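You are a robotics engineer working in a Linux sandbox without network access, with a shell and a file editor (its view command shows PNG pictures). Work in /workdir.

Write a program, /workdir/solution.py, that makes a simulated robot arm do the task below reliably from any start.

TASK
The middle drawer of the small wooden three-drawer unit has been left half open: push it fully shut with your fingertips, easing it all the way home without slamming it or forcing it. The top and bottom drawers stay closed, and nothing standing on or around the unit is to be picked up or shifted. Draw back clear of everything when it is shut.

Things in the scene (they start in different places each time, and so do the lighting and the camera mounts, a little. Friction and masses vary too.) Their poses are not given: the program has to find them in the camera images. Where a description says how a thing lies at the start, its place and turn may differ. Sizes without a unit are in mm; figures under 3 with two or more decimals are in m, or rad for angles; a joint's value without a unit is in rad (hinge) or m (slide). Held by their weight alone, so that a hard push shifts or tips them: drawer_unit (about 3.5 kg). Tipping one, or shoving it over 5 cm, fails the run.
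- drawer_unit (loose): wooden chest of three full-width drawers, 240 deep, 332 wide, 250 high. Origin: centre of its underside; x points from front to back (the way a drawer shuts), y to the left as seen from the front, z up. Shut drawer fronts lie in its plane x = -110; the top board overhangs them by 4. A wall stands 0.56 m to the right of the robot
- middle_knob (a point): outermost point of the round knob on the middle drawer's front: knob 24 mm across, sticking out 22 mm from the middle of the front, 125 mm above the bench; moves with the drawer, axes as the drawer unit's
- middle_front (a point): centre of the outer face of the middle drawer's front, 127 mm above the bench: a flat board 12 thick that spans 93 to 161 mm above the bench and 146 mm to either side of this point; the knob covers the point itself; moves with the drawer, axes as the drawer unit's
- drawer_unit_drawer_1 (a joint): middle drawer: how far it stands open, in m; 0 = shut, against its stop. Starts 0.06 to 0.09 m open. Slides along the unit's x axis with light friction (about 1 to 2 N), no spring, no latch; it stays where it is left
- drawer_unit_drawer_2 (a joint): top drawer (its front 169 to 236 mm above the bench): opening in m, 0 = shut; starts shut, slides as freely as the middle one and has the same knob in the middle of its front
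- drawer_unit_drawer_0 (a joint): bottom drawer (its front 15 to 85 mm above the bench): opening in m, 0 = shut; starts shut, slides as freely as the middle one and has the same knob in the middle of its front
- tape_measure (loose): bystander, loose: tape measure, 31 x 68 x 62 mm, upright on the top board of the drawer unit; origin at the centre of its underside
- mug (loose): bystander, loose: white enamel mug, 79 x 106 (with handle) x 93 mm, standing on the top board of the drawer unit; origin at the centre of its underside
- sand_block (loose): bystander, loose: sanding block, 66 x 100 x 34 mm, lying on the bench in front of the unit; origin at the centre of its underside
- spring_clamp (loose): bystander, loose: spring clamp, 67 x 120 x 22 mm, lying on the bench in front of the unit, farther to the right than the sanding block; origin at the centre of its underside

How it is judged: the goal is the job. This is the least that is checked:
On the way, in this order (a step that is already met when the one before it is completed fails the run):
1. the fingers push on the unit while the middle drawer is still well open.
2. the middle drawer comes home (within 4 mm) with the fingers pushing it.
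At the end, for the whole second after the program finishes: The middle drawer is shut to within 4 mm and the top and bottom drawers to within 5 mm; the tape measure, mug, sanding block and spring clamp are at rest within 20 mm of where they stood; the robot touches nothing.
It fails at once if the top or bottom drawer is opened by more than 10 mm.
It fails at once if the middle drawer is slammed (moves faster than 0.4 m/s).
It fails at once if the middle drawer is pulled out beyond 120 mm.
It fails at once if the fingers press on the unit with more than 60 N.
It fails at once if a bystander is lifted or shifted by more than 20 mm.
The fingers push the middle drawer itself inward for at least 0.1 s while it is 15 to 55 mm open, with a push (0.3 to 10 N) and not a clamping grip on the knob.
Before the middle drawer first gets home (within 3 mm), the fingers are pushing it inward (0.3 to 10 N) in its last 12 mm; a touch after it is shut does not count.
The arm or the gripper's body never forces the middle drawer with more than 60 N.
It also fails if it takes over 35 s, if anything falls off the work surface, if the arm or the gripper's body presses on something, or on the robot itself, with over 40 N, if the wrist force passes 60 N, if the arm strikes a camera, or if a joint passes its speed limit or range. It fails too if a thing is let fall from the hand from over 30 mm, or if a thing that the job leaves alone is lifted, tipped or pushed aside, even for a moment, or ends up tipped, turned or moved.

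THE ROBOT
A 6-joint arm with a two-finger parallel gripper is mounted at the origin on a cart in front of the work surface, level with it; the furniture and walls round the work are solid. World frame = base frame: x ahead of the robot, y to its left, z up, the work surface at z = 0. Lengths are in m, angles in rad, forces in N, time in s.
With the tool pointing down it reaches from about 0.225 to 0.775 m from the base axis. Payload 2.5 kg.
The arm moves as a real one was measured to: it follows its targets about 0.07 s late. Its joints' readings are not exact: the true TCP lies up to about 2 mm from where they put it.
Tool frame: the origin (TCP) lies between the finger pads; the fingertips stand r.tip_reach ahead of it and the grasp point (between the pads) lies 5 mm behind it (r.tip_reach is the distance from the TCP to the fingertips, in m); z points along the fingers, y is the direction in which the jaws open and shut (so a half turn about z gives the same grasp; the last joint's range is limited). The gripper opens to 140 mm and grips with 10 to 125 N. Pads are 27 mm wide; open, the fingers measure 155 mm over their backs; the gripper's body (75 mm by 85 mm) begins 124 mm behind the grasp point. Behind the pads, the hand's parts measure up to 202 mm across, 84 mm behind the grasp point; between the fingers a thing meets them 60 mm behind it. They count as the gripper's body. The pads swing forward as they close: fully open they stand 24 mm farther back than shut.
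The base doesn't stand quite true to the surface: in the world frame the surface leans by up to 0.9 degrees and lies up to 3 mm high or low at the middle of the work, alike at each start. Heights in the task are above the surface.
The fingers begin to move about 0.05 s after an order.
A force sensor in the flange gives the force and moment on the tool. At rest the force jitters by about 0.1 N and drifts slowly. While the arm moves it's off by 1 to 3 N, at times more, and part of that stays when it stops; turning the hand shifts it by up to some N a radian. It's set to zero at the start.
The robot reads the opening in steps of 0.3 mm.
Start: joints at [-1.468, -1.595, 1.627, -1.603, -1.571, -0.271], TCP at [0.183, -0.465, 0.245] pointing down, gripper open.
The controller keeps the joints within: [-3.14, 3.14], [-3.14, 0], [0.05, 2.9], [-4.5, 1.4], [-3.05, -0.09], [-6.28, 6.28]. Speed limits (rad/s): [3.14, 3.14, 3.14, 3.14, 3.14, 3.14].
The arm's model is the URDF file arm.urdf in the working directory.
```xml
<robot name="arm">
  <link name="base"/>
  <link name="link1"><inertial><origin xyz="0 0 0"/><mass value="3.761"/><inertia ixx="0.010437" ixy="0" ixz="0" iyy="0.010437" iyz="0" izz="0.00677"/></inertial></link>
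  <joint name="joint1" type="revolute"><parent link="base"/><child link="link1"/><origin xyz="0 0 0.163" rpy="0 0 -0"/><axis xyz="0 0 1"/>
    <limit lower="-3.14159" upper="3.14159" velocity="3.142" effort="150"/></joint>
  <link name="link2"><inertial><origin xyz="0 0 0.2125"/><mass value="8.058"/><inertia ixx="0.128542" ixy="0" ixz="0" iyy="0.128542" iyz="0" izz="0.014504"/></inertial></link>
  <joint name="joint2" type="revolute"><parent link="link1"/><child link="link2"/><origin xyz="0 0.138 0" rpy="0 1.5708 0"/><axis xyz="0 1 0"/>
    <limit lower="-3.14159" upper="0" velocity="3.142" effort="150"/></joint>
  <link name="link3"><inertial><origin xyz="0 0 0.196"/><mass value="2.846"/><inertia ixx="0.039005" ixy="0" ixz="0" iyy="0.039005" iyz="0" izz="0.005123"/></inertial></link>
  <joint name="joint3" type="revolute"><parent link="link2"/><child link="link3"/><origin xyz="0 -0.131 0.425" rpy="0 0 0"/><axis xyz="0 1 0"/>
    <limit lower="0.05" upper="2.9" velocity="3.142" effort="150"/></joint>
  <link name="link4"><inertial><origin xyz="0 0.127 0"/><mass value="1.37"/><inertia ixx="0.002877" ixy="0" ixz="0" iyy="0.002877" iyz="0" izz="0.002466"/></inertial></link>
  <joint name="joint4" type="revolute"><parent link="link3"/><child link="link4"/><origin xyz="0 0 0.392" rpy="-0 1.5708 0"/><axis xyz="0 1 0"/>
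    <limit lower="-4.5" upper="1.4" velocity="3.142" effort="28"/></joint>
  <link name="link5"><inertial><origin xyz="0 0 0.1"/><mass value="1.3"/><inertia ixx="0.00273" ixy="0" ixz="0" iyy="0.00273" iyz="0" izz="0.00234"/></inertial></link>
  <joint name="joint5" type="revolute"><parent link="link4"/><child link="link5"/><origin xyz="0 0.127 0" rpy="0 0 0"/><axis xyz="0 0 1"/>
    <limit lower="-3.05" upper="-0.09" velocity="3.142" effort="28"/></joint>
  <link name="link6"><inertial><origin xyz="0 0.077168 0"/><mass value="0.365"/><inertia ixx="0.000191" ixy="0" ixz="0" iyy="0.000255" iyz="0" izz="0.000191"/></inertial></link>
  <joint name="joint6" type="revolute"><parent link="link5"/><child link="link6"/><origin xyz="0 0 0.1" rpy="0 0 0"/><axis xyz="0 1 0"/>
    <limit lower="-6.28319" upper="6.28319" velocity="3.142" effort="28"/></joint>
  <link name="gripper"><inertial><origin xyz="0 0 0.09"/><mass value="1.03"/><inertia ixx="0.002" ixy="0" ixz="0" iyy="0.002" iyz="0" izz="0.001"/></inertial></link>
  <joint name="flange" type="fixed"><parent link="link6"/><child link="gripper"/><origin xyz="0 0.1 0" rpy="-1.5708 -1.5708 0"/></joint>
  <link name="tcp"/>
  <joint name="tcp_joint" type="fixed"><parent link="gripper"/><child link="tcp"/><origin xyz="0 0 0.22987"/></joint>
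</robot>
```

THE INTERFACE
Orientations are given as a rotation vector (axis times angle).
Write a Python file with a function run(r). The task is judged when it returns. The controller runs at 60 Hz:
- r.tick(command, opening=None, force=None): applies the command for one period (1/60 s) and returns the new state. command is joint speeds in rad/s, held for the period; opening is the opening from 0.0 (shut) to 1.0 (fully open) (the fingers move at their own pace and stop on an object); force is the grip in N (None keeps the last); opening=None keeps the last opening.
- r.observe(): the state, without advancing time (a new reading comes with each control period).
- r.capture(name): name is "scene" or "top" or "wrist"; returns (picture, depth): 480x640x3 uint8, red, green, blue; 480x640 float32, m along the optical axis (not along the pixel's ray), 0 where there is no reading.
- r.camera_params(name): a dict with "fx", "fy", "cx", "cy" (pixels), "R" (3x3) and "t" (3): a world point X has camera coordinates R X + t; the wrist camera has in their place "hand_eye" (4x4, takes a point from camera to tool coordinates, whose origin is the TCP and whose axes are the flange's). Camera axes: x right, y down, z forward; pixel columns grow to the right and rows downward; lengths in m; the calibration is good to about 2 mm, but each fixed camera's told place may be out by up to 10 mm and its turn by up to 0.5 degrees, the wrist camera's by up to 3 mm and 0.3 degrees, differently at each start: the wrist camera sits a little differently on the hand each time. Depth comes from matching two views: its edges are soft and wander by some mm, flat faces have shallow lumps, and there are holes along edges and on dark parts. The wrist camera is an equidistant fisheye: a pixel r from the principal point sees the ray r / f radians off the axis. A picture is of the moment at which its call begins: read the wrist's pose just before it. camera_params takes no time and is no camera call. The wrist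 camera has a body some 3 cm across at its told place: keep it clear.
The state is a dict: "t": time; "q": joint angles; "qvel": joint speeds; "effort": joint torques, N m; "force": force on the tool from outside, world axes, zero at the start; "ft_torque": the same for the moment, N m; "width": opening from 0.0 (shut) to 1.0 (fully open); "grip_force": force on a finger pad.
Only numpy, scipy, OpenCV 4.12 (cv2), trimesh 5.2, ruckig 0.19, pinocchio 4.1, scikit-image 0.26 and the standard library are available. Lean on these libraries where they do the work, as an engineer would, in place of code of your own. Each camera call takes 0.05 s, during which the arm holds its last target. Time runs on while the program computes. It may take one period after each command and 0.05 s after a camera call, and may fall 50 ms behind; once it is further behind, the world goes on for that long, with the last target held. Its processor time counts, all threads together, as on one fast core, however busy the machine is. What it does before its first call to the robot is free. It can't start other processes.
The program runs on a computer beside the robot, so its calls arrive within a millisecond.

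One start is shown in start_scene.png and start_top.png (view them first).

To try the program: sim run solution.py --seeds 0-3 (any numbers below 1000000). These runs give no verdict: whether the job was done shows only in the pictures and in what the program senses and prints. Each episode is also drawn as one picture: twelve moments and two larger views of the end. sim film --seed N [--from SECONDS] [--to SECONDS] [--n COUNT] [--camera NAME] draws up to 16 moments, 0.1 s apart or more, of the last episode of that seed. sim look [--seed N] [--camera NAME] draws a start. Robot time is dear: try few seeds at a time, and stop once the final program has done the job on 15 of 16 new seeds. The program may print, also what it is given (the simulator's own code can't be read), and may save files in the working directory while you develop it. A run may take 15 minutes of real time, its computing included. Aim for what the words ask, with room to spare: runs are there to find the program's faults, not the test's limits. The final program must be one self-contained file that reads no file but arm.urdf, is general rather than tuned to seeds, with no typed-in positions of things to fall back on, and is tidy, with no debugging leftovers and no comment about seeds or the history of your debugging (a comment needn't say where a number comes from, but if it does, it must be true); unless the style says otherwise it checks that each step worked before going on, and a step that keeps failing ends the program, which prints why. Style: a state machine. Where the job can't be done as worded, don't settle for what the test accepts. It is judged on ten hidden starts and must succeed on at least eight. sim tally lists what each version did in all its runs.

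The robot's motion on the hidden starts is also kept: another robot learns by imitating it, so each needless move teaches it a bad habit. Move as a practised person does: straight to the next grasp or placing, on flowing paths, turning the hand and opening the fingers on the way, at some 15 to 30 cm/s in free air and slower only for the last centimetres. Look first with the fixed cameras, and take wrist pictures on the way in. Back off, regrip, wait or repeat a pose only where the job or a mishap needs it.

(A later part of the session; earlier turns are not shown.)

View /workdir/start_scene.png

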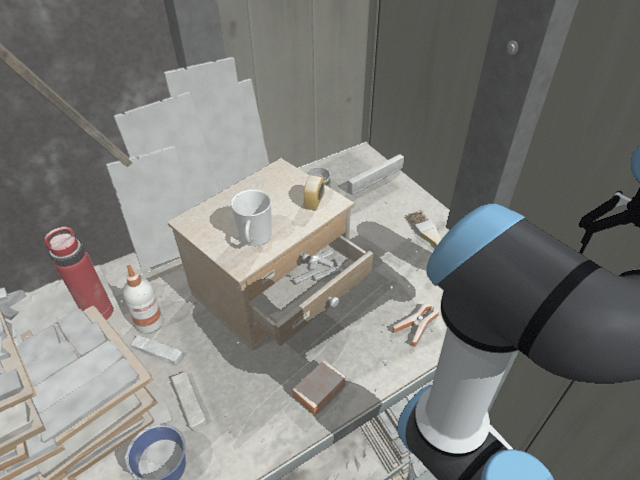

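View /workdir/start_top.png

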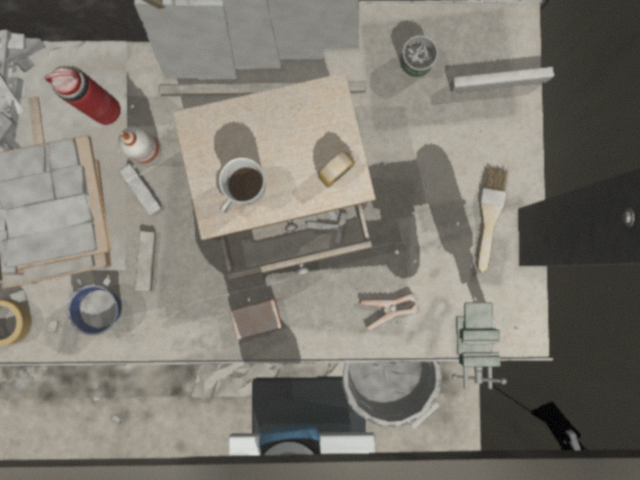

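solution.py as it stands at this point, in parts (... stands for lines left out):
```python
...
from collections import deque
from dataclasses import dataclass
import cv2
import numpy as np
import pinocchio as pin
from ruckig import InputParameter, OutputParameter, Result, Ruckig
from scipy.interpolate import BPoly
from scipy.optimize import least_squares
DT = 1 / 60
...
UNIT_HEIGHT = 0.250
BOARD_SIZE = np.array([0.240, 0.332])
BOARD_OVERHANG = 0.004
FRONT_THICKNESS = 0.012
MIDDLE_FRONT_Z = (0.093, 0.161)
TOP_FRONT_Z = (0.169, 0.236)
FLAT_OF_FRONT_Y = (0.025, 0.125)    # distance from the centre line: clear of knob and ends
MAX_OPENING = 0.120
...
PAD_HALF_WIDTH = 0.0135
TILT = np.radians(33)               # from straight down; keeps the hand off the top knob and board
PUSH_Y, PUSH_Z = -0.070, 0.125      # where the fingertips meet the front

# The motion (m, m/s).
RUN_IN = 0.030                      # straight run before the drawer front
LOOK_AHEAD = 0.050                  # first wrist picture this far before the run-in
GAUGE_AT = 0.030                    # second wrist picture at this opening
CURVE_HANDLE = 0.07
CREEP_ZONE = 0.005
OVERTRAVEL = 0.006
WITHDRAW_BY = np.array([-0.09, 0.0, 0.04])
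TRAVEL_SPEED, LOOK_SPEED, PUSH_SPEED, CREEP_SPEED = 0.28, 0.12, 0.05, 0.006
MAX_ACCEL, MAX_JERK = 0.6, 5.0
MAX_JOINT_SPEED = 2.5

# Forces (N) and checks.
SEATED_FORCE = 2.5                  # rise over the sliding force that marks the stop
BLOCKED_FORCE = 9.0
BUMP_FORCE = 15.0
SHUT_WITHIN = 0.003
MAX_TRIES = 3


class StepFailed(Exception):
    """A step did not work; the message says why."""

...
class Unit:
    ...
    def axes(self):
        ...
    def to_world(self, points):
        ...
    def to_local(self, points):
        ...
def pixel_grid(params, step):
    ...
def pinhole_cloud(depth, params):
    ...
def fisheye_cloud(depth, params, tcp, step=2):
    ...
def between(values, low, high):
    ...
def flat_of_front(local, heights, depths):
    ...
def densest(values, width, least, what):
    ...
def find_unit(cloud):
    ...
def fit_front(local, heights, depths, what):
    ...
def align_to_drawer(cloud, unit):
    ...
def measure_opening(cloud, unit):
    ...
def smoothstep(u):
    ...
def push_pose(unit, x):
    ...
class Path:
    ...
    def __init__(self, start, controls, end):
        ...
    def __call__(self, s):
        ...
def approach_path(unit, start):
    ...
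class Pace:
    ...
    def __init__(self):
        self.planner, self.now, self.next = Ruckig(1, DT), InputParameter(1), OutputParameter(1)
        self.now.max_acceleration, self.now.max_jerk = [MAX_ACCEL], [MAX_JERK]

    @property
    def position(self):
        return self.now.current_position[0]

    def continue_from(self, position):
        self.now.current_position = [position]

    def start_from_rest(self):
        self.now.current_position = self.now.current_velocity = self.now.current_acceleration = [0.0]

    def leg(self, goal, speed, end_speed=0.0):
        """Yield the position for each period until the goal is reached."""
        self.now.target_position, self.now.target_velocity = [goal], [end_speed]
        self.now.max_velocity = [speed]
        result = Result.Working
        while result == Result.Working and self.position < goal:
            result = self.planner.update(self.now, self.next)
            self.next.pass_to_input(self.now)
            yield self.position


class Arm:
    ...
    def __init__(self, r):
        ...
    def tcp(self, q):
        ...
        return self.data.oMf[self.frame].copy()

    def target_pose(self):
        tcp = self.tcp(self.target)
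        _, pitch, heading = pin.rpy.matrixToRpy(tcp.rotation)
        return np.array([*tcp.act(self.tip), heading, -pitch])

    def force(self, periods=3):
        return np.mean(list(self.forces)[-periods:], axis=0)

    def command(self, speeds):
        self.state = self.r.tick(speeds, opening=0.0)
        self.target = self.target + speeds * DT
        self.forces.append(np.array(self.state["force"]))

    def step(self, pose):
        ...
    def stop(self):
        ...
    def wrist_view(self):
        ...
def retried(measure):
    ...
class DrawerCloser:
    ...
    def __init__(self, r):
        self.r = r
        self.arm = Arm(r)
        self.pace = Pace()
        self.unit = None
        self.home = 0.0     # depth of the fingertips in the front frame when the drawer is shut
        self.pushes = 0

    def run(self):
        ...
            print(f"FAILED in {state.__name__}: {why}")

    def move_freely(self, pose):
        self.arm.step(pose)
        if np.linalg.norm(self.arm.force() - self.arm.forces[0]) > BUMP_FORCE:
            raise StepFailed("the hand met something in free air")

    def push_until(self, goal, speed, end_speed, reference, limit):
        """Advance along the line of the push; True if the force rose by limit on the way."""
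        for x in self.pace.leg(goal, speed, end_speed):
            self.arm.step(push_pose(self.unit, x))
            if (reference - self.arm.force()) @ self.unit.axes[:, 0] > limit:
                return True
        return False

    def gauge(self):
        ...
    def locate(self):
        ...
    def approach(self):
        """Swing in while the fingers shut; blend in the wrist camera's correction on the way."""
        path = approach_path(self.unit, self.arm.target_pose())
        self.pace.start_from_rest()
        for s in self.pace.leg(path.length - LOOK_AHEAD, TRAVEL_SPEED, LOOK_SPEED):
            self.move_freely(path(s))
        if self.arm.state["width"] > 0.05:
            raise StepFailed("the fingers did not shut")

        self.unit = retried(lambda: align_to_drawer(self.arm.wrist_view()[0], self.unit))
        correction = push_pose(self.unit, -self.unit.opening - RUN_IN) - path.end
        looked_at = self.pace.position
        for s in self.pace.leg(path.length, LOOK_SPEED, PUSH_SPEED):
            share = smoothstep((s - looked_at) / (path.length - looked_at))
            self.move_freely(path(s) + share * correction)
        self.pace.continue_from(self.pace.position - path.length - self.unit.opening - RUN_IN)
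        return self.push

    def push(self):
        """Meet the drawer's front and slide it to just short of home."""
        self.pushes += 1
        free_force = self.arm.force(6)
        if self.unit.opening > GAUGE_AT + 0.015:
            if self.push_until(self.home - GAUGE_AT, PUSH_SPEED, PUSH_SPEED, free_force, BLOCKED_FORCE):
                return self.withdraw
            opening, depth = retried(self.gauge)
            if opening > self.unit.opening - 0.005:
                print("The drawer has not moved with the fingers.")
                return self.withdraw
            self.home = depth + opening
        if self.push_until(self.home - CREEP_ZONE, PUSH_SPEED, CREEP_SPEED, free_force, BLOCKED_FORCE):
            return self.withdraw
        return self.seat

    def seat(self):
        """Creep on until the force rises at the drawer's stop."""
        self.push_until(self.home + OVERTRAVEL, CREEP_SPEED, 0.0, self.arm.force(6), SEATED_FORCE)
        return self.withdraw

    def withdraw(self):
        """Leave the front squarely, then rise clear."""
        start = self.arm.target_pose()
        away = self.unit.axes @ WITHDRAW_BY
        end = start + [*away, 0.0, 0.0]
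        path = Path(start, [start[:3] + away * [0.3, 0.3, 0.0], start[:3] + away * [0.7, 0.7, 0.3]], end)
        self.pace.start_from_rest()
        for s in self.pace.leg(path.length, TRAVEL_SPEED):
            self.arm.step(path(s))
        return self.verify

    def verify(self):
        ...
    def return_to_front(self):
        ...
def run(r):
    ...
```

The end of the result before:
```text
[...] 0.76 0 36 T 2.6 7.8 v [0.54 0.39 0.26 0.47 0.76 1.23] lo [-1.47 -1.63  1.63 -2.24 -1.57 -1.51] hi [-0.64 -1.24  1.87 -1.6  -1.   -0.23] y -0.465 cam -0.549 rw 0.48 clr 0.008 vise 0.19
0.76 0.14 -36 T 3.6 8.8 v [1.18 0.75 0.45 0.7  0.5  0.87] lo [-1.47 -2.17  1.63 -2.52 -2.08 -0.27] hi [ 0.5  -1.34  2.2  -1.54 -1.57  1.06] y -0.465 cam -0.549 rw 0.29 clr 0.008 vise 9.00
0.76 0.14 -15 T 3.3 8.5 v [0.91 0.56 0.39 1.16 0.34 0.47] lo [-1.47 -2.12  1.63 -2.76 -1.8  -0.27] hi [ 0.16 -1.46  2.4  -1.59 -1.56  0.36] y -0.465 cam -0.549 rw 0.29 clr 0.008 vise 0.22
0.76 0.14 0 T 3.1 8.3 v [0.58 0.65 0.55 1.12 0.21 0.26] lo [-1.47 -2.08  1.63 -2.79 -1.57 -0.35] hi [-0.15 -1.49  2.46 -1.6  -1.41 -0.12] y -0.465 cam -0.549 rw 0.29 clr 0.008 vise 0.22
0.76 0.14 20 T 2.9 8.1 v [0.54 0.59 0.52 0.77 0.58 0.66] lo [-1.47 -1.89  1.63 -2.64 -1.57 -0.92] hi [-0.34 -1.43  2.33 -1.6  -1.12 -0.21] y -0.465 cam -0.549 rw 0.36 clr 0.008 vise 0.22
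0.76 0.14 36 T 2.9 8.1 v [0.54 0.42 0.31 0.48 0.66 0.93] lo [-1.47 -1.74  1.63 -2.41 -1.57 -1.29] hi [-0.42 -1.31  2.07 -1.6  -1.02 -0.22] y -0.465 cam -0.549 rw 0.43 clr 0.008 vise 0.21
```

```bash
cd /workdir; sim run dbg.py --seeds 0; sim run dbg.py --seeds 13; cat > plot.py <<'E'
import sys,pickle,glob,numpy as np,cv2,solution as S
class R:
    tip_reach=.014
    def observe(s): return dict(q=np.zeros(6),force=np.zeros(3))
A=S.Arm(R())
def load(f):
    d=pickle.load(open(f,'rb'));u=S.Unit(**d['unit'])
    t=np.array([x[0]['t'] for x in d['T']]);F=np.array([x[0]['force'] for x in d['T']])@u.axes
    P=u.to_local(np.array([A.tcp(x[0]['q']).act(A.tip) for x in d['T']]));G=u.to_local(np.array([A.tcp(x[2]).act(A.tip) for x in d['T']]))
    return d,u,t,F,P,G
if __name__=='__main__':
  rows=[]
  for f in sorted(glob.glob('data/r*'))[-int(sys.argv[1]):]:
    d,u,t,F,P,G=load(f)
    im=np.full((300,900,3),255,'u1')
    def ln(y,c): cv2.polylines(im,[np.c_[t*100,200-y].astype('i4')],False,c)
    for k in range(-4,10,2): cv2.line(im,(0,200-k*20),(900,200-k*20),(220,220,220) if k else (0,0,0))
    ln(-F[:,0]*20,(0,0,255));ln(F[:,2]*20,(0,170,0));ln(P[:,0]*1000,(255,0,0));ln(np.r_[0,np.linalg.norm(np.diff(P,axis=0),axis=1)/np.diff(t)]*500,(120,120,120))
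    i=P[:,0].argmax()
    print(f,'home %.1f maxP %.1f maxG %.1f peakF %.1f'%(d['home']*1e3,P[i,0]*1e3,G[:,0].max()*1e3,(-F[i-10:i+10,0]).max()),'gaps',[(round(t[k],2),round(np.diff(t)[k],3)) for k in np.where(np.diff(t)>.02)[0]])
    ex=[]
    W=[c for c in d['C'] if c[0]=='wrist']
    for n,st,o,p,_ in W[:3]:
        U=u.to_local(S.fisheye_cloud(o[1],p,A.tcp(st['q'])));V=U[(abs(U[:,1])<.125)&(abs(U[:,1])>.025)]
        b=np.full((300,300,3),255,'u1');x=(V[:,0]*1500+230).astype(int);y=(420-V[:,2]*1500).astype(int);g=(x>=0)&(x<300)&(y>=0)&(y<300);b[:,230]=(0,200,0);b[y[g],x[g]]=0;ex.append(b)
    while len(ex)<3: ex.append(ex[-1]*0)
    rows.append(np.hstack([im]+ex))
  cv2.imwrite('a.png',np.vstack(rows))
  cv2.imwrite('b.png',np.hstack([c[2][0][...,::-1] for c in W[:3]]))
E
python3 plot.py 2
```

View /workdir/a.png

View /workdir/b.png

```text
seed 0: ran (8.63 s)
  peaks (forces smoothed over 0.04 s; joint_speed as a share of its limit): {'wrist_N': 10.09, 'joint_speed': 0.31}
  printed:
    Drawer shut: its front measures 0.1 mm from flush.
    data/r006.pkl1239 t 7.2333 Unit(origin=array([0.61973124, 0.09262956, 0.        ]), yaw=np.float64(0.11784085279405797), opening=np.float64(0.00013019968698361583)) home 0.0041496903015419764 pushes 1
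seed 0 drawn, picture: /workdir/pics/film_7_0.png
1 run
seed 13: ran (8.78 s, 0.05 s of it while the program computed)
  peaks (forces smoothed over 0.04 s; joint_speed as a share of its limit): {'wrist_N': 7.83, 'joint_speed': 0.27}
  printed:
    Drawer shut: its front measures -0.1 mm from flush.
    data/r007.pkl1258 t 7.3833 Unit(origin=array([0.57141122, 0.10324803, 0.        ]), yaw=np.float64(0.059979889593203245), opening=np.float64(-0.0001341267748322148)) home 0.0015503409082856315 pushes 1
seed 13 drawn, picture: /workdir/pics/film_8_13.png
1 run
data/r006.pkl1239 home 4.1 maxP 4.7 maxG 5.1 peakF 21.0 gaps [(np.float64(2.48), np.float64(0.067)), (np.float64(4.53), np.float64(0.067))]
data/r007.pkl1258 home 1.6 maxP 2.6 maxG 2.8 peakF 9.6 gaps [(np.float64(2.48), np.float64(0.067)), (np.float64(4.68), np.float64(0.067))]
```

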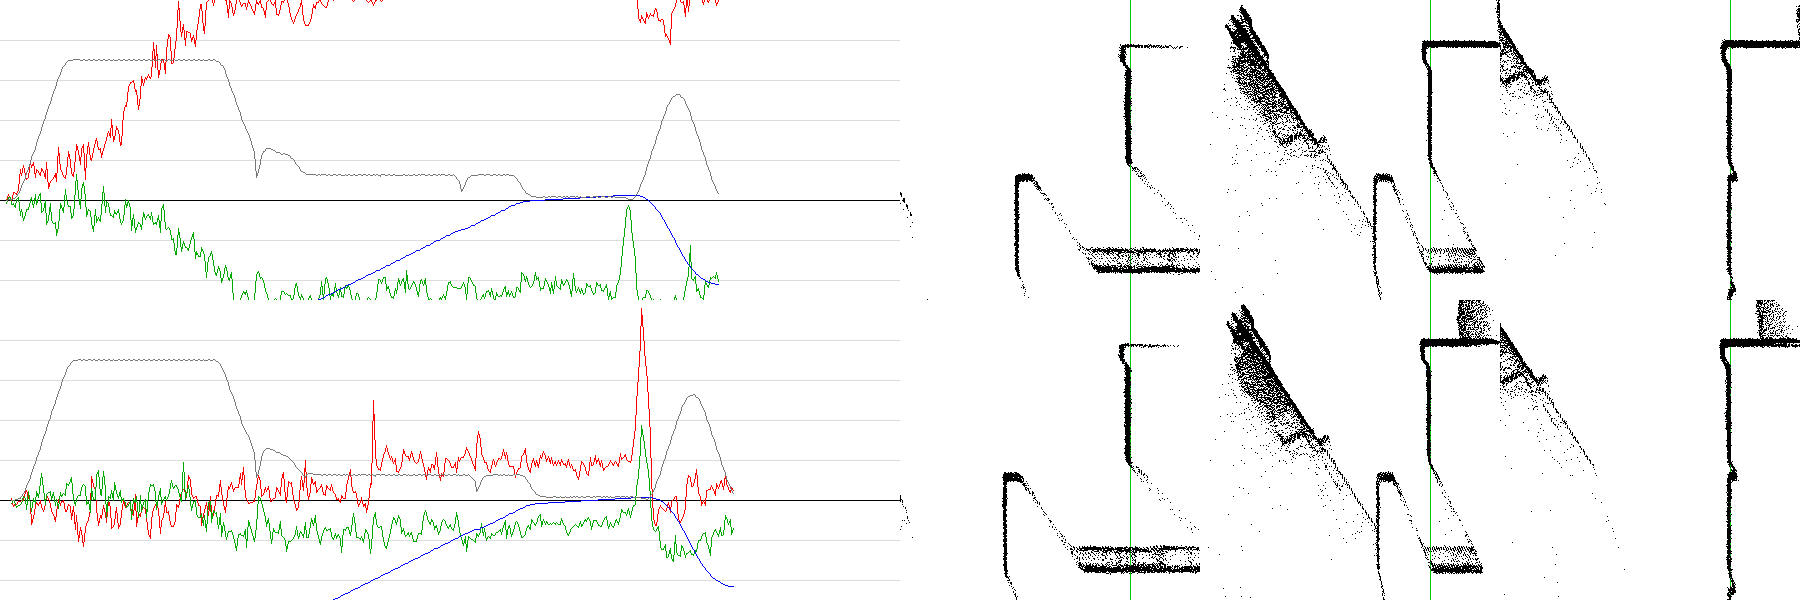

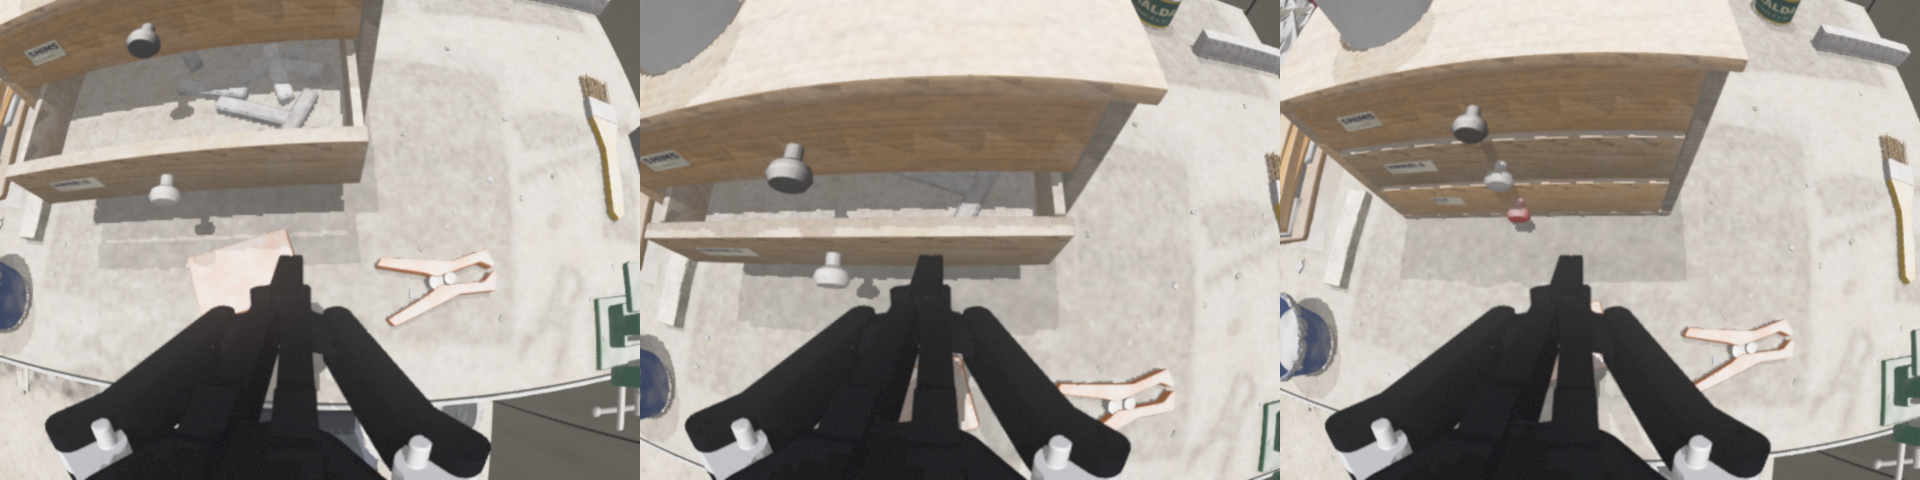

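```bash
cd /workdir; cat > det.py <<'E'
from plot import *
np.set_printoptions(precision=2,suppress=True,linewidth=200)
for f in sorted(glob.glob('data/r*'))[-2:]:
    d,u,t,F,P,G=load(f);i=G[:,0].argmax();b=F[i-40:i-15].mean(0);print(F[i-45:i-15].std(0))
    print(np.c_[t,G[:,0]*1e3,P[:,0]*1e3,F-b][i-10:i+16].T)
E
python3 det.py
```

View /workdir/pics/film_8_13.png

```text
[0.29 0.22 0.28]
[[ 6.07  6.08  6.1   6.12  6.13  6.15  6.17  6.18  6.2   6.22  6.23  6.25  6.27  6.28  6.3   6.32  6.33  6.35  6.37  6.38  6.4   6.42  6.43  6.45  6.47  6.48]
 [ 4.1   4.2   4.3   4.4   4.5   4.6   4.7   4.8   4.9   5.    5.1   5.1   5.07  5.    4.86  4.62  4.27  3.78  3.13  2.31  1.33  0.18 -1.13 -2.61 -4.25 -6.06]
 [ 3.69  3.79  3.9   3.99  4.1   4.2   4.29  4.37  4.45  4.52  4.59  4.65  4.71  4.74  4.74  4.74  4.69  4.59  4.42  4.15  3.7   3.15  2.43  1.53  0.48 -0.75]
 [ 0.27  0.24  0.24  0.11 -0.08  0.49 -0.8  -1.39 -2.05 -3.63 -5.38 -7.18 -8.61 -9.86 -8.11 -6.59 -4.91 -2.33  0.11  2.03  2.29  1.92  2.22  2.35  1.78  2.1 ]
 [ 0.41  0.65  0.89  0.48  0.28  0.29  0.47  0.17  0.17 -0.11  0.11  0.46  0.1   0.76  0.51  0.3   0.25  0.39 -0.05  0.96  1.36  1.64  1.46  1.87  1.6   1.51]
 [ 0.13 -0.6  -0.22 -0.62 -0.51 -0.5   0.07  0.25  0.74  1.31  2.31  3.18  3.87  4.1   3.82  2.96  2.13  1.42  0.05 -0.64 -0.82 -0.87 -0.48 -0.52 -0.14 -0.18]]
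[0.27 0.33 0.22]
[[ 6.22  6.23  6.25  6.27  6.28  6.3   6.32  6.33  6.35  6.37  6.38  6.4   6.42  6.43  6.45  6.47  6.48  6.5   6.52  6.53  6.55  6.57  6.58  6.6   6.62  6.63]
 [ 1.85  1.95  2.05  2.15  2.25  2.35  2.45  2.55  2.65  2.75  2.85  2.84  2.82  2.74  2.6   2.37  2.01  1.52  0.87  0.06 -0.92 -2.07 -3.39 -4.87 -6.51 -8.32]
 [ 1.44  1.54  1.64  1.75  1.84  1.94  2.05  2.14  2.22  2.29  2.36  2.43  2.49  2.53  2.56  2.56  2.51  2.4   2.22  1.93  1.48  0.9   0.18 -0.71 -1.77 -3.  ]
 [-0.35 -0.42 -0.56 -0.31 -0.25 -0.16 -0.31 -1.18 -1.95 -3.12 -4.56 -6.11 -7.88 -6.61 -5.12 -4.86 -3.32 -1.46  0.66  2.58  2.95  2.96  2.22  1.97  2.08  2.16]
 [ 0.29  0.41  0.42  0.73  0.63  0.7   0.28 -0.03 -0.28 -0.13 -0.21  0.14  0.44  0.5  -0.08 -0.03  0.17  0.14  0.14  0.72  0.86  1.11  1.27  1.1   1.42  0.8 ]
 [ 0.69  0.56  0.57  0.41  0.72  0.31  0.51  0.89  0.95  1.73  2.39  3.68  4.87  4.3   3.56  3.14  2.58  1.28  0.25 -0.29 -0.4  -0.35 -0.16 -1.1  -1.32 -1.29]]
```

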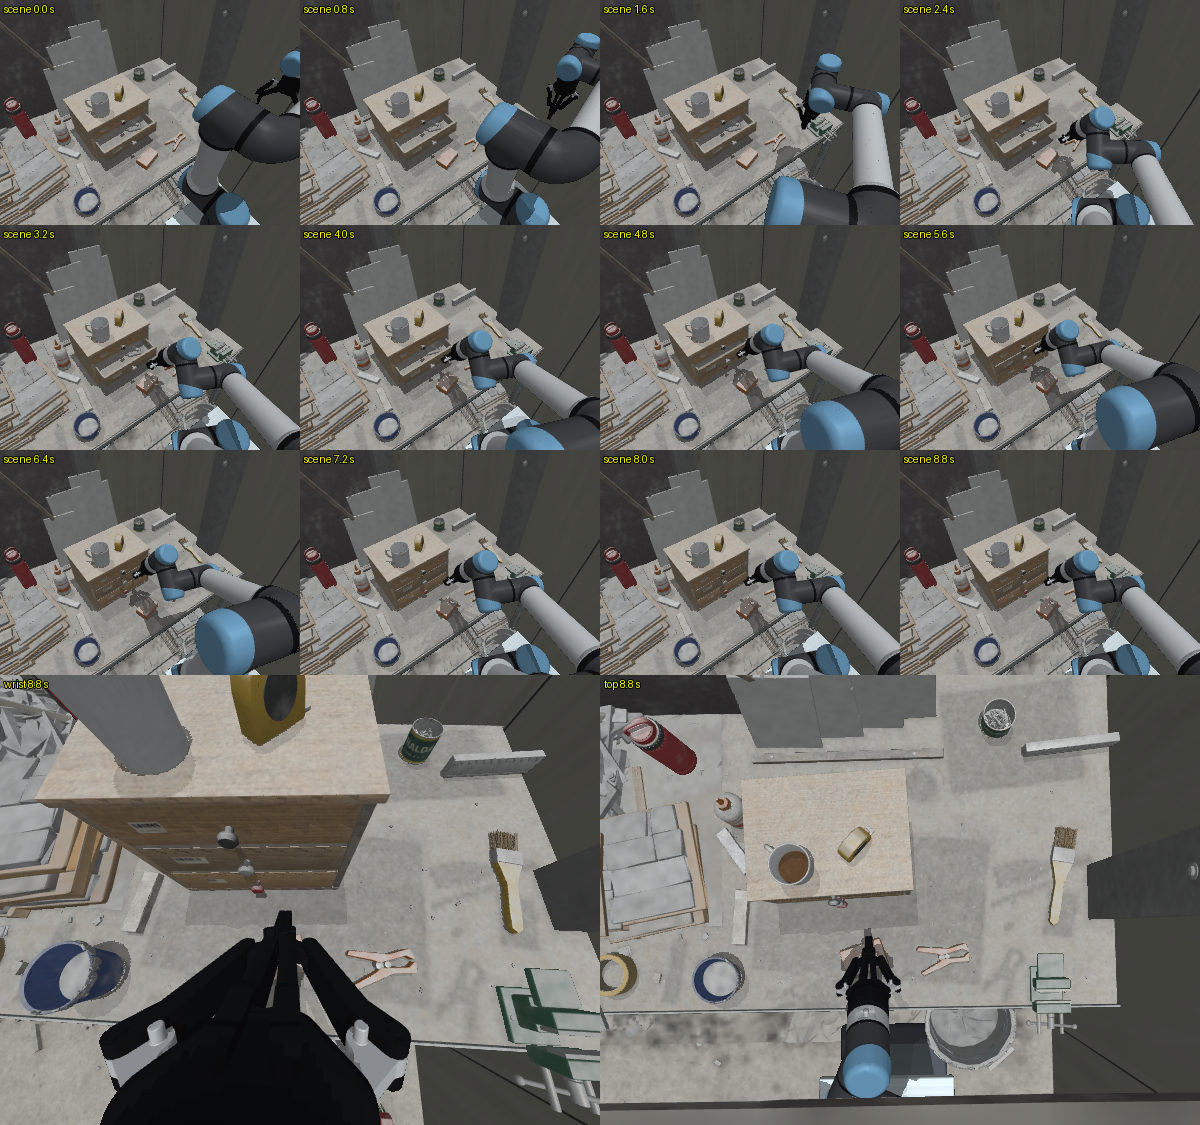

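```bash
cd /workdir; python3 - <<'E'
s=open('solution.py').read()
def rep(a,b):
    global s
    assert a in s,a
    s=s.replace(a,b)
rep("""CREEP_ZONE = 0.005
OVERTRAVEL = 0.006
""","""CREEP_ZONE = 0.002                  # crept before home, once the travel left has been gauged
BLIND_CREEP_ZONE = 0.008            # the same when it has not
OVERTRAVEL = 0.003
""")
rep("""TRAVEL_SPEED, LOOK_SPEED, PUSH_SPEED, CREEP_SPEED = 0.28, 0.12, 0.05, 0.006
MAX_ACCEL, MAX_JERK = 0.6, 5.0
""","""TRAVEL_SPEED, LOOK_SPEED, PUSH_SPEED, CREEP_SPEED, RELEASE_SPEED = 0.28, 0.12, 0.06, 0.003, 0.012
TRAVEL_ACCEL, PUSH_ACCEL, MAX_JERK = 0.6, 0.15, 5.0
""")
rep("SEATED_FORCE = 2.5 ","SEATED_FORCE = 1.8 ")
rep("SHUT_WITHIN = 0.003","SHUT_WITHIN = 0.0025")
rep("GAUGE_AT = 0.030 ","GAUGE_AT = 0.032 ")
rep("self.now.max_acceleration, self.now.max_jerk = [MAX_ACCEL], [MAX_JERK]","self.now.max_jerk = [MAX_JERK]")
rep("""    def start_from_rest(self):
        self.now.current_position = self.now.current_velocity = self.now.current_acceleration = [0.0]

    def leg(self, goal, speed, end_speed=0.0):""","""    def start(self, speed=0.0):
        self.now.current_position = self.now.current_acceleration = [0.0]
        self.now.current_velocity = [speed]

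    def leg(self, goal, speed, end_speed=0.0, accel=TRAVEL_ACCEL):""")
rep("self.now.max_velocity = [speed]","self.now.max_velocity, self.now.max_acceleration = [speed], [accel]")
rep("""        self.pace.start_from_rest()
        for s in self.pace.leg(path.length, TRAVEL_SPEED):""","""        self.pace.start(RELEASE_SPEED)
        for s in self.pace.leg(path.length, TRAVEL_SPEED):""")
rep("start_from_rest()","start()")
rep("self.pace.leg(goal, speed, end_speed):","self.pace.leg(goal, speed, end_speed, PUSH_ACCEL):")
rep("""        self.pushes = 0
""","""        self.creep_zone = BLIND_CREEP_ZONE
        self.pushes = 0
""")
rep("""            opening, depth = retried(self.gauge)
            if opening > self.unit.opening - 0.005:
                print("The drawer has not moved with the fingers.")
                return self.withdraw
            self.home = depth + opening
        if self.push_until(self.home - CREEP_ZONE,""","""            try:
                opening, depth = retried(self.gauge)
            except StepFailed as why:
                print(f"Feeling for the stop without a picture: {why}.")
            else:
                if opening > self.unit.opening - 0.005:
                    print("The drawer has not moved with the fingers.")
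                    return self.withdraw
                self.home, self.creep_zone = depth + opening, CREEP_ZONE
        if self.push_until(self.home - self.creep_zone,""")
rep("""        self.push_until(self.home + OVERTRAVEL, CREEP_SPEED, 0.0, self.arm.force(6), SEATED_FORCE)
""","""        farthest = self.home + self.creep_zone + OVERTRAVEL
        if not self.push_until(farthest, CREEP_SPEED, 0.0, self.arm.force(8), SEATED_FORCE):
            print("The drawer's stop was not felt.")
""")
open('solution.py','w').write(s)
s=open('plot.py').read()
s=s.replace("    im=np.full((300,900,3)","    j=np.argmax(G[:,0]>-u0(d)-.008);F=F-F[j-10:j].mean(0)\n    im=np.full((300,900,3)")
s=s.replace("if __name__","def u0(d): return [c for c in d['C'] if c[0]=='wrist'][0][4]['opening']\nif __name__")
s=s.replace("'gaps',[(round(t[k],2),round(np.diff(t)[k],3)) for k in np.where(np.diff(t)>.02)[0]]","'touch %.1f'%(-F[j:i-30,0]).max(),'gaps',np.diff(t)[np.diff(t)>.02].round(3)")
open('plot.py','w').write(s)
E
cat solution.py tail.py > dbg.py; sim run dbg.py --seeds 2-4;sim run dbg.py --seeds 10; python3 plot.py 4
```

View /workdir/a.png

```text
seed 2: ran (8.22 s)
  peaks (forces smoothed over 0.04 s; joint_speed as a share of its limit): {'wrist_N': 3.58, 'joint_speed': 0.4}
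  printed:
    Drawer shut: its front measures -0.2 mm from flush.
    data/r010.pkl1338 t 6.8167 Unit(origin=array([0.60355218, 0.00132938, 0.        ]), yaw=np.float64(-0.5706584533020865), opening=np.float64(-0.0002064509721495797)) home 0.002975085578341967 pushes 1
seed 3: ran (7.82 s)
  peaks (forces smoothed over 0.04 s; joint_speed as a share of its limit): {'wrist_N': 3.86, 'joint_speed': 0.28}
  printed:
    Drawer shut: its front measures 0.2 mm from flush.
    data/r008.pkl1339 t 6.4167 Unit(origin=array([0.61800757, 0.0114706 , 0.        ]), yaw=np.float64(0.3729756391845493), opening=np.float64(0.0001919733752012415)) home 0.0025302885788925505 pushes 1
seed 4: ran (7.85 s)
  peaks (forces smoothed over 0.04 s; joint_speed as a share of its limit): {'wrist_N': 3.71, 'joint_speed': 0.38}
  printed:
    Drawer shut: its front measures -0.1 mm from flush.
    data/r009.pkl1340 t 6.45 Unit(origin=array([ 0.62859719, -0.0815615 ,  0.        ]), yaw=np.float64(-0.3475710713515968), opening=np.float64(-5.678563163400178e-05)) home -0.0007172339637030456 pushes 1
seed 2 drawn, picture: /workdir/pics/film_11_2.png
seed 3 drawn, picture: /workdir/pics/film_11_3.png
seed 4 drawn, picture: /workdir/pics/film_11_4.png
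3 run
seed 10: ran (7.38 s)
  peaks (forces smoothed over 0.04 s; joint_speed as a share of its limit): {'wrist_N': 2.9, 'joint_speed': 0.33}
  printed:
    Drawer shut: its front measures -0.1 mm from flush.
    data/r011.pkl1387 t 5.9833 Unit(origin=array([ 0.61239305, -0.17491378,  0.        ]), yaw=np.float64(0.0997391770322233), opening=np.float64(-0.00013693087712081603)) home 0.00011029634052886483 pushes 1
seed 10 drawn, picture: /workdir/pics/film_12_10.png
1 run
data/r008.pkl1339 home 2.5 maxP 2.5 maxG 2.8 peakF 3.7 touch 5.3 gaps [0.067 0.067]
data/r009.pkl1340 home -0.7 maxP -0.2 maxG -0.1 peakF 3.6 touch 3.3 gaps [0.067 0.067]
data/r010.pkl1338 home 3.0 maxP 3.5 maxG 3.7 peakF 3.7 touch 3.4 gaps [0.067 0.067]
data/r011.pkl1387 home 0.1 maxP 0.4 maxG 0.7 peakF 3.8 touch 4.7 gaps [0.067 0.067]
```

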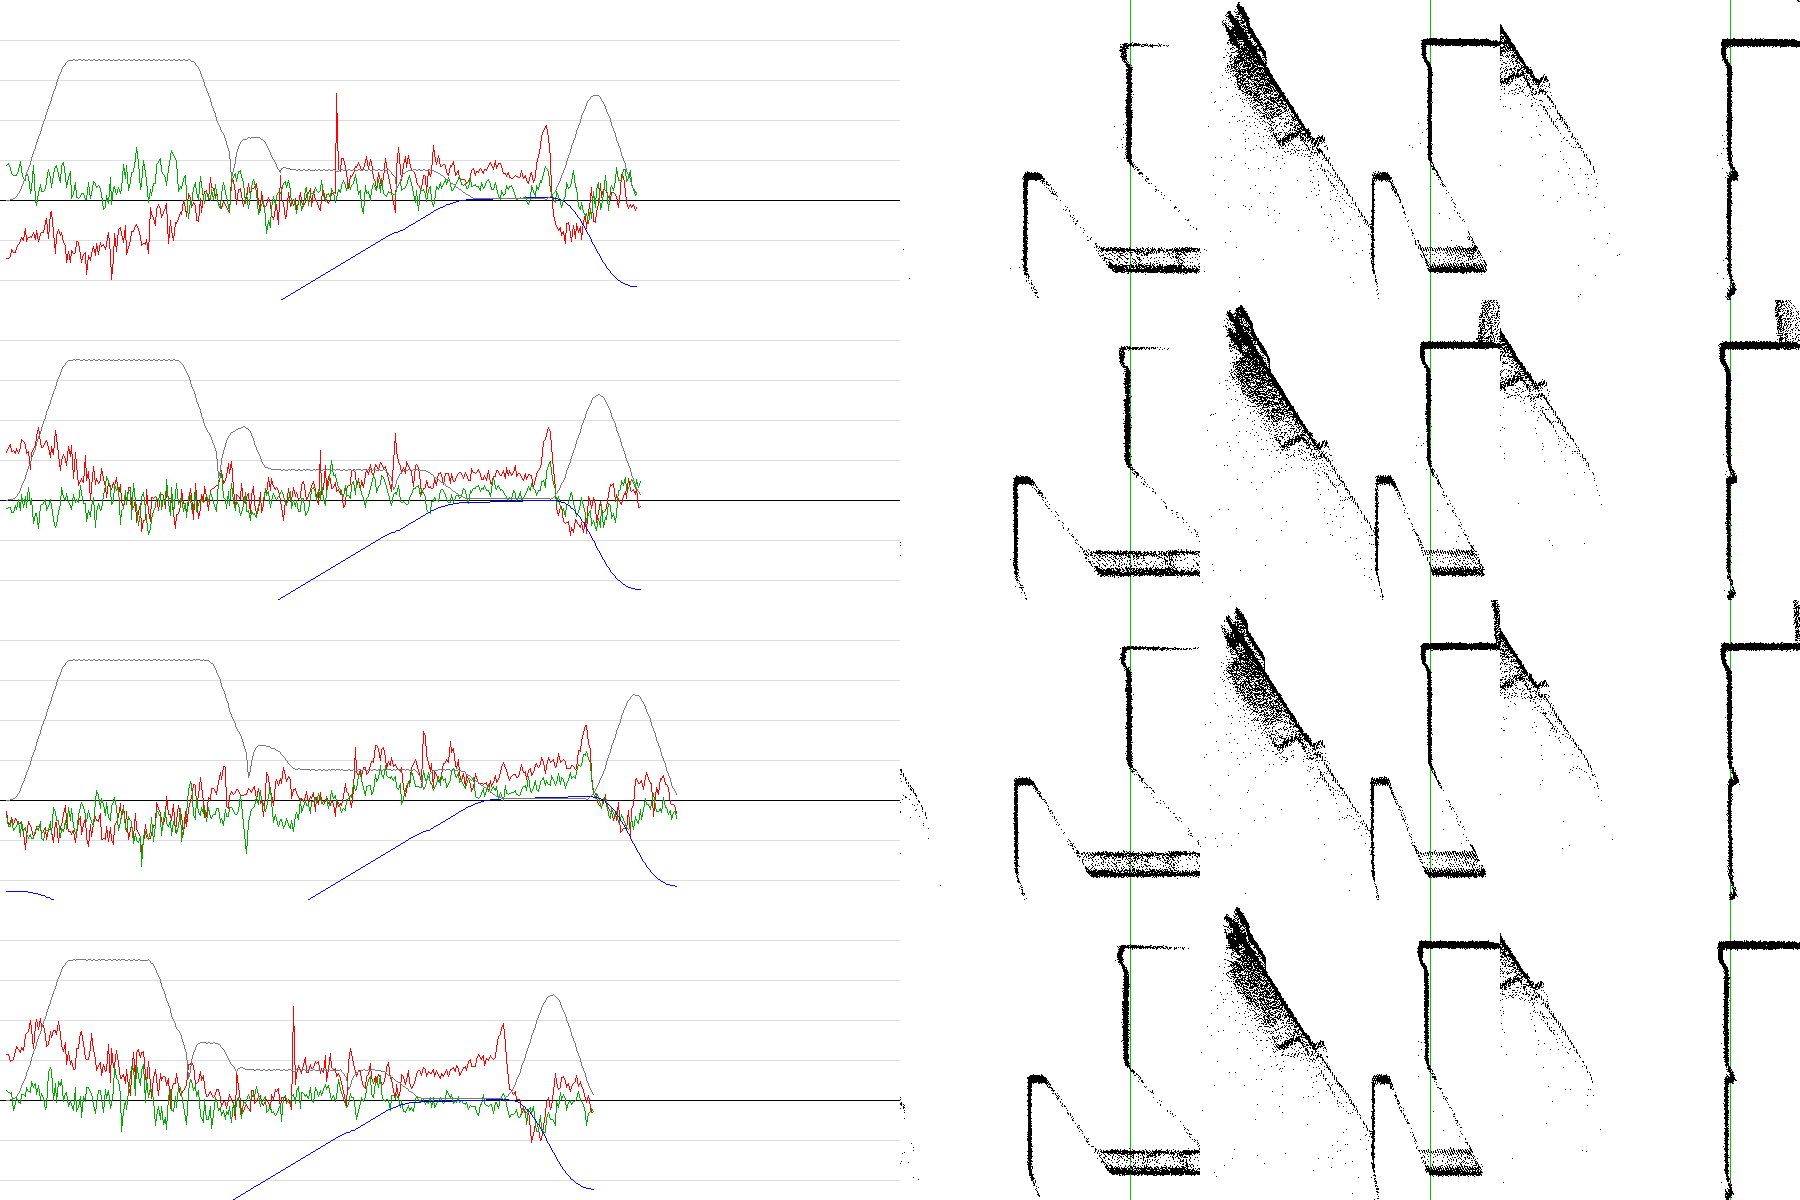

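```bash
cd /workdir; python3 - <<'E'
s=open('solution.py').read()
def rep(a,b):
    global s
    assert a in s,a
    s=s.replace(a,b)
rep('''    def force(self, periods=3):
        return np.mean(list(self.forces)[-periods:], axis=0)
''','''    def force(self, periods=3):
        return np.mean(list(self.forces)[-periods:], axis=0)

    def force_change(self):
        """The force now less that of about half a second ago, which takes out the sensor's drift."""
        return self.force() - np.mean(list(self.forces)[:10], axis=0)
''')
rep("np.linalg.norm(self.arm.force() - self.arm.forces[0])","np.linalg.norm(self.arm.force_change())")
rep("speed, end_speed, reference, limit):","speed, end_speed, limit):")
rep("if (reference - self.arm.force()) @","if -self.arm.force_change() @")
rep("        free_force = self.arm.force(6)\n","")
rep("free_force, ","")
rep("self.arm.force(8), ","")
rep('''    def force(self, periods=3):
        return np.mean(list(self.forces)[-periods:], axis=0)

''','')
rep("        return self.force() - np.mean(list(self.forces)[:10], axis=0)","        forces = np.array(self.forces)\n        return forces[-3:].mean(axis=0) - forces[:12].mean(axis=0)")
rep("of about half a second ago","of some 0.4 s ago")
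rep('''        if self.arm.state["width"] > 0.05:
            raise StepFailed("the fingers did not shut")
''','')
rep('''            self.move_freely(path(s) + share * correction)
''','''            self.move_freely(path(s) + share * correction)
        if self.arm.state["width"] > 0.05:
            raise StepFailed("the fingers did not shut")
''')
rep("0.28, 0.12, 0.06","0.28, 0.10, 0.06")
rep("BLOCKED_FORCE = 9.0","BLOCKED_FORCE = 7.0")
open('solution.py','w').write(s)
E
cat solution.py tail.py > dbg.py
cat dbg.py > fault.py; cat >> fault.py <<'E'
_pu=DrawerCloser.push_until
def pu(self,goal,speed,end,limit):
    if self.pushes==1 and end==CREEP_SPEED:
        _pu(self,-.015,speed,0.0,limit); return True
    return _pu(self,goal,speed,end,limit)
DrawerCloser.push_until=pu
_mo=measure_opening;N=[0]
def measure_opening(c,u):
    N[0]+=1
    if N[0]<=3: raise StepFailed('injected')
    return _mo(c,u)
E
sim run dbg.py --seeds 9; sim run fault.py --seeds 7; python3 plot.py 2
cat > m.py <<'E'
from plot import *
ims=[]
for f in sorted(glob.glob('data/r*')):
    d=pickle.load(open(f,'rb'));c=d['C'][0];P=S.pinhole_cloud(c[2][1],c[3])
    l=(np.abs(P[...,2]-.25)<.025).astype('u1');l2=cv2.morphologyEx(cv2.morphologyEx(l,cv2.MORPH_CLOSE,np.ones((3,3),'u1')),cv2.MORPH_OPEN,np.ones((9,9),'u1'))
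    ims.append((l*100+l2*155)[:300,40:520]); print([x[0]['t'] for x in d['T'] if x[0]['width']<.05][0])
cv2.imwrite('b.png',np.vstack([np.hstack(ims[:4]),np.hstack(ims[4:8])]))
E
python3 m.py
```

View /workdir/a.png

View /workdir/b.png

```text
seed 9: ran (8.23 s)
  peaks (forces smoothed over 0.04 s; joint_speed as a share of its limit): {'wrist_N': 4.2, 'joint_speed': 0.27}
  printed:
    Drawer shut: its front measures -0.1 mm from flush.
    data/r012.pkl1435 t 6.8333 Unit(origin=array([0.66443075, 0.05502581, 0.        ]), yaw=np.float64(0.2833558213034424), opening=np.float64(-0.00012177303471555133)) home 0.0008969287163656942 pushes 1
seed 9 drawn, picture: /workdir/pics/film_13_9.png
1 run
seed 7: ran (14.33 s)
  peaks (forces smoothed over 0.04 s; joint_speed as a share of its limit): {'wrist_N': 3.74, 'joint_speed': 0.34}
  printed:
    Feeling for the stop without a picture: injected.
    The drawer is still 21 mm open: pushing again.
    Drawer shut: its front measures 0.3 mm from flush.
    data/r013.pkl1454 t 12.9333 Unit(origin=array([ 0.60123273, -0.05007231,  0.        ]), yaw=np.float64(0.38592352326607066), opening=np.float64(0.000306609795373823)) home 0.0 pushes 2
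seed 7 drawn, picture: /workdir/pics/film_14_7.png
1 run
data/r012.pkl1435 home 0.9 maxP 1.4 maxG 1.7 peakF 4.5 touch 3.2 gaps [0.067 0.067]
data/r013.pkl1454 home 0.0 maxP 5.9 maxG 6.2 peakF 3.3 touch 2.9 gaps [0.067 0.167 0.067]
0.65
0.7
0.65
0.65
0.65
0.65
0.65
0.65
```

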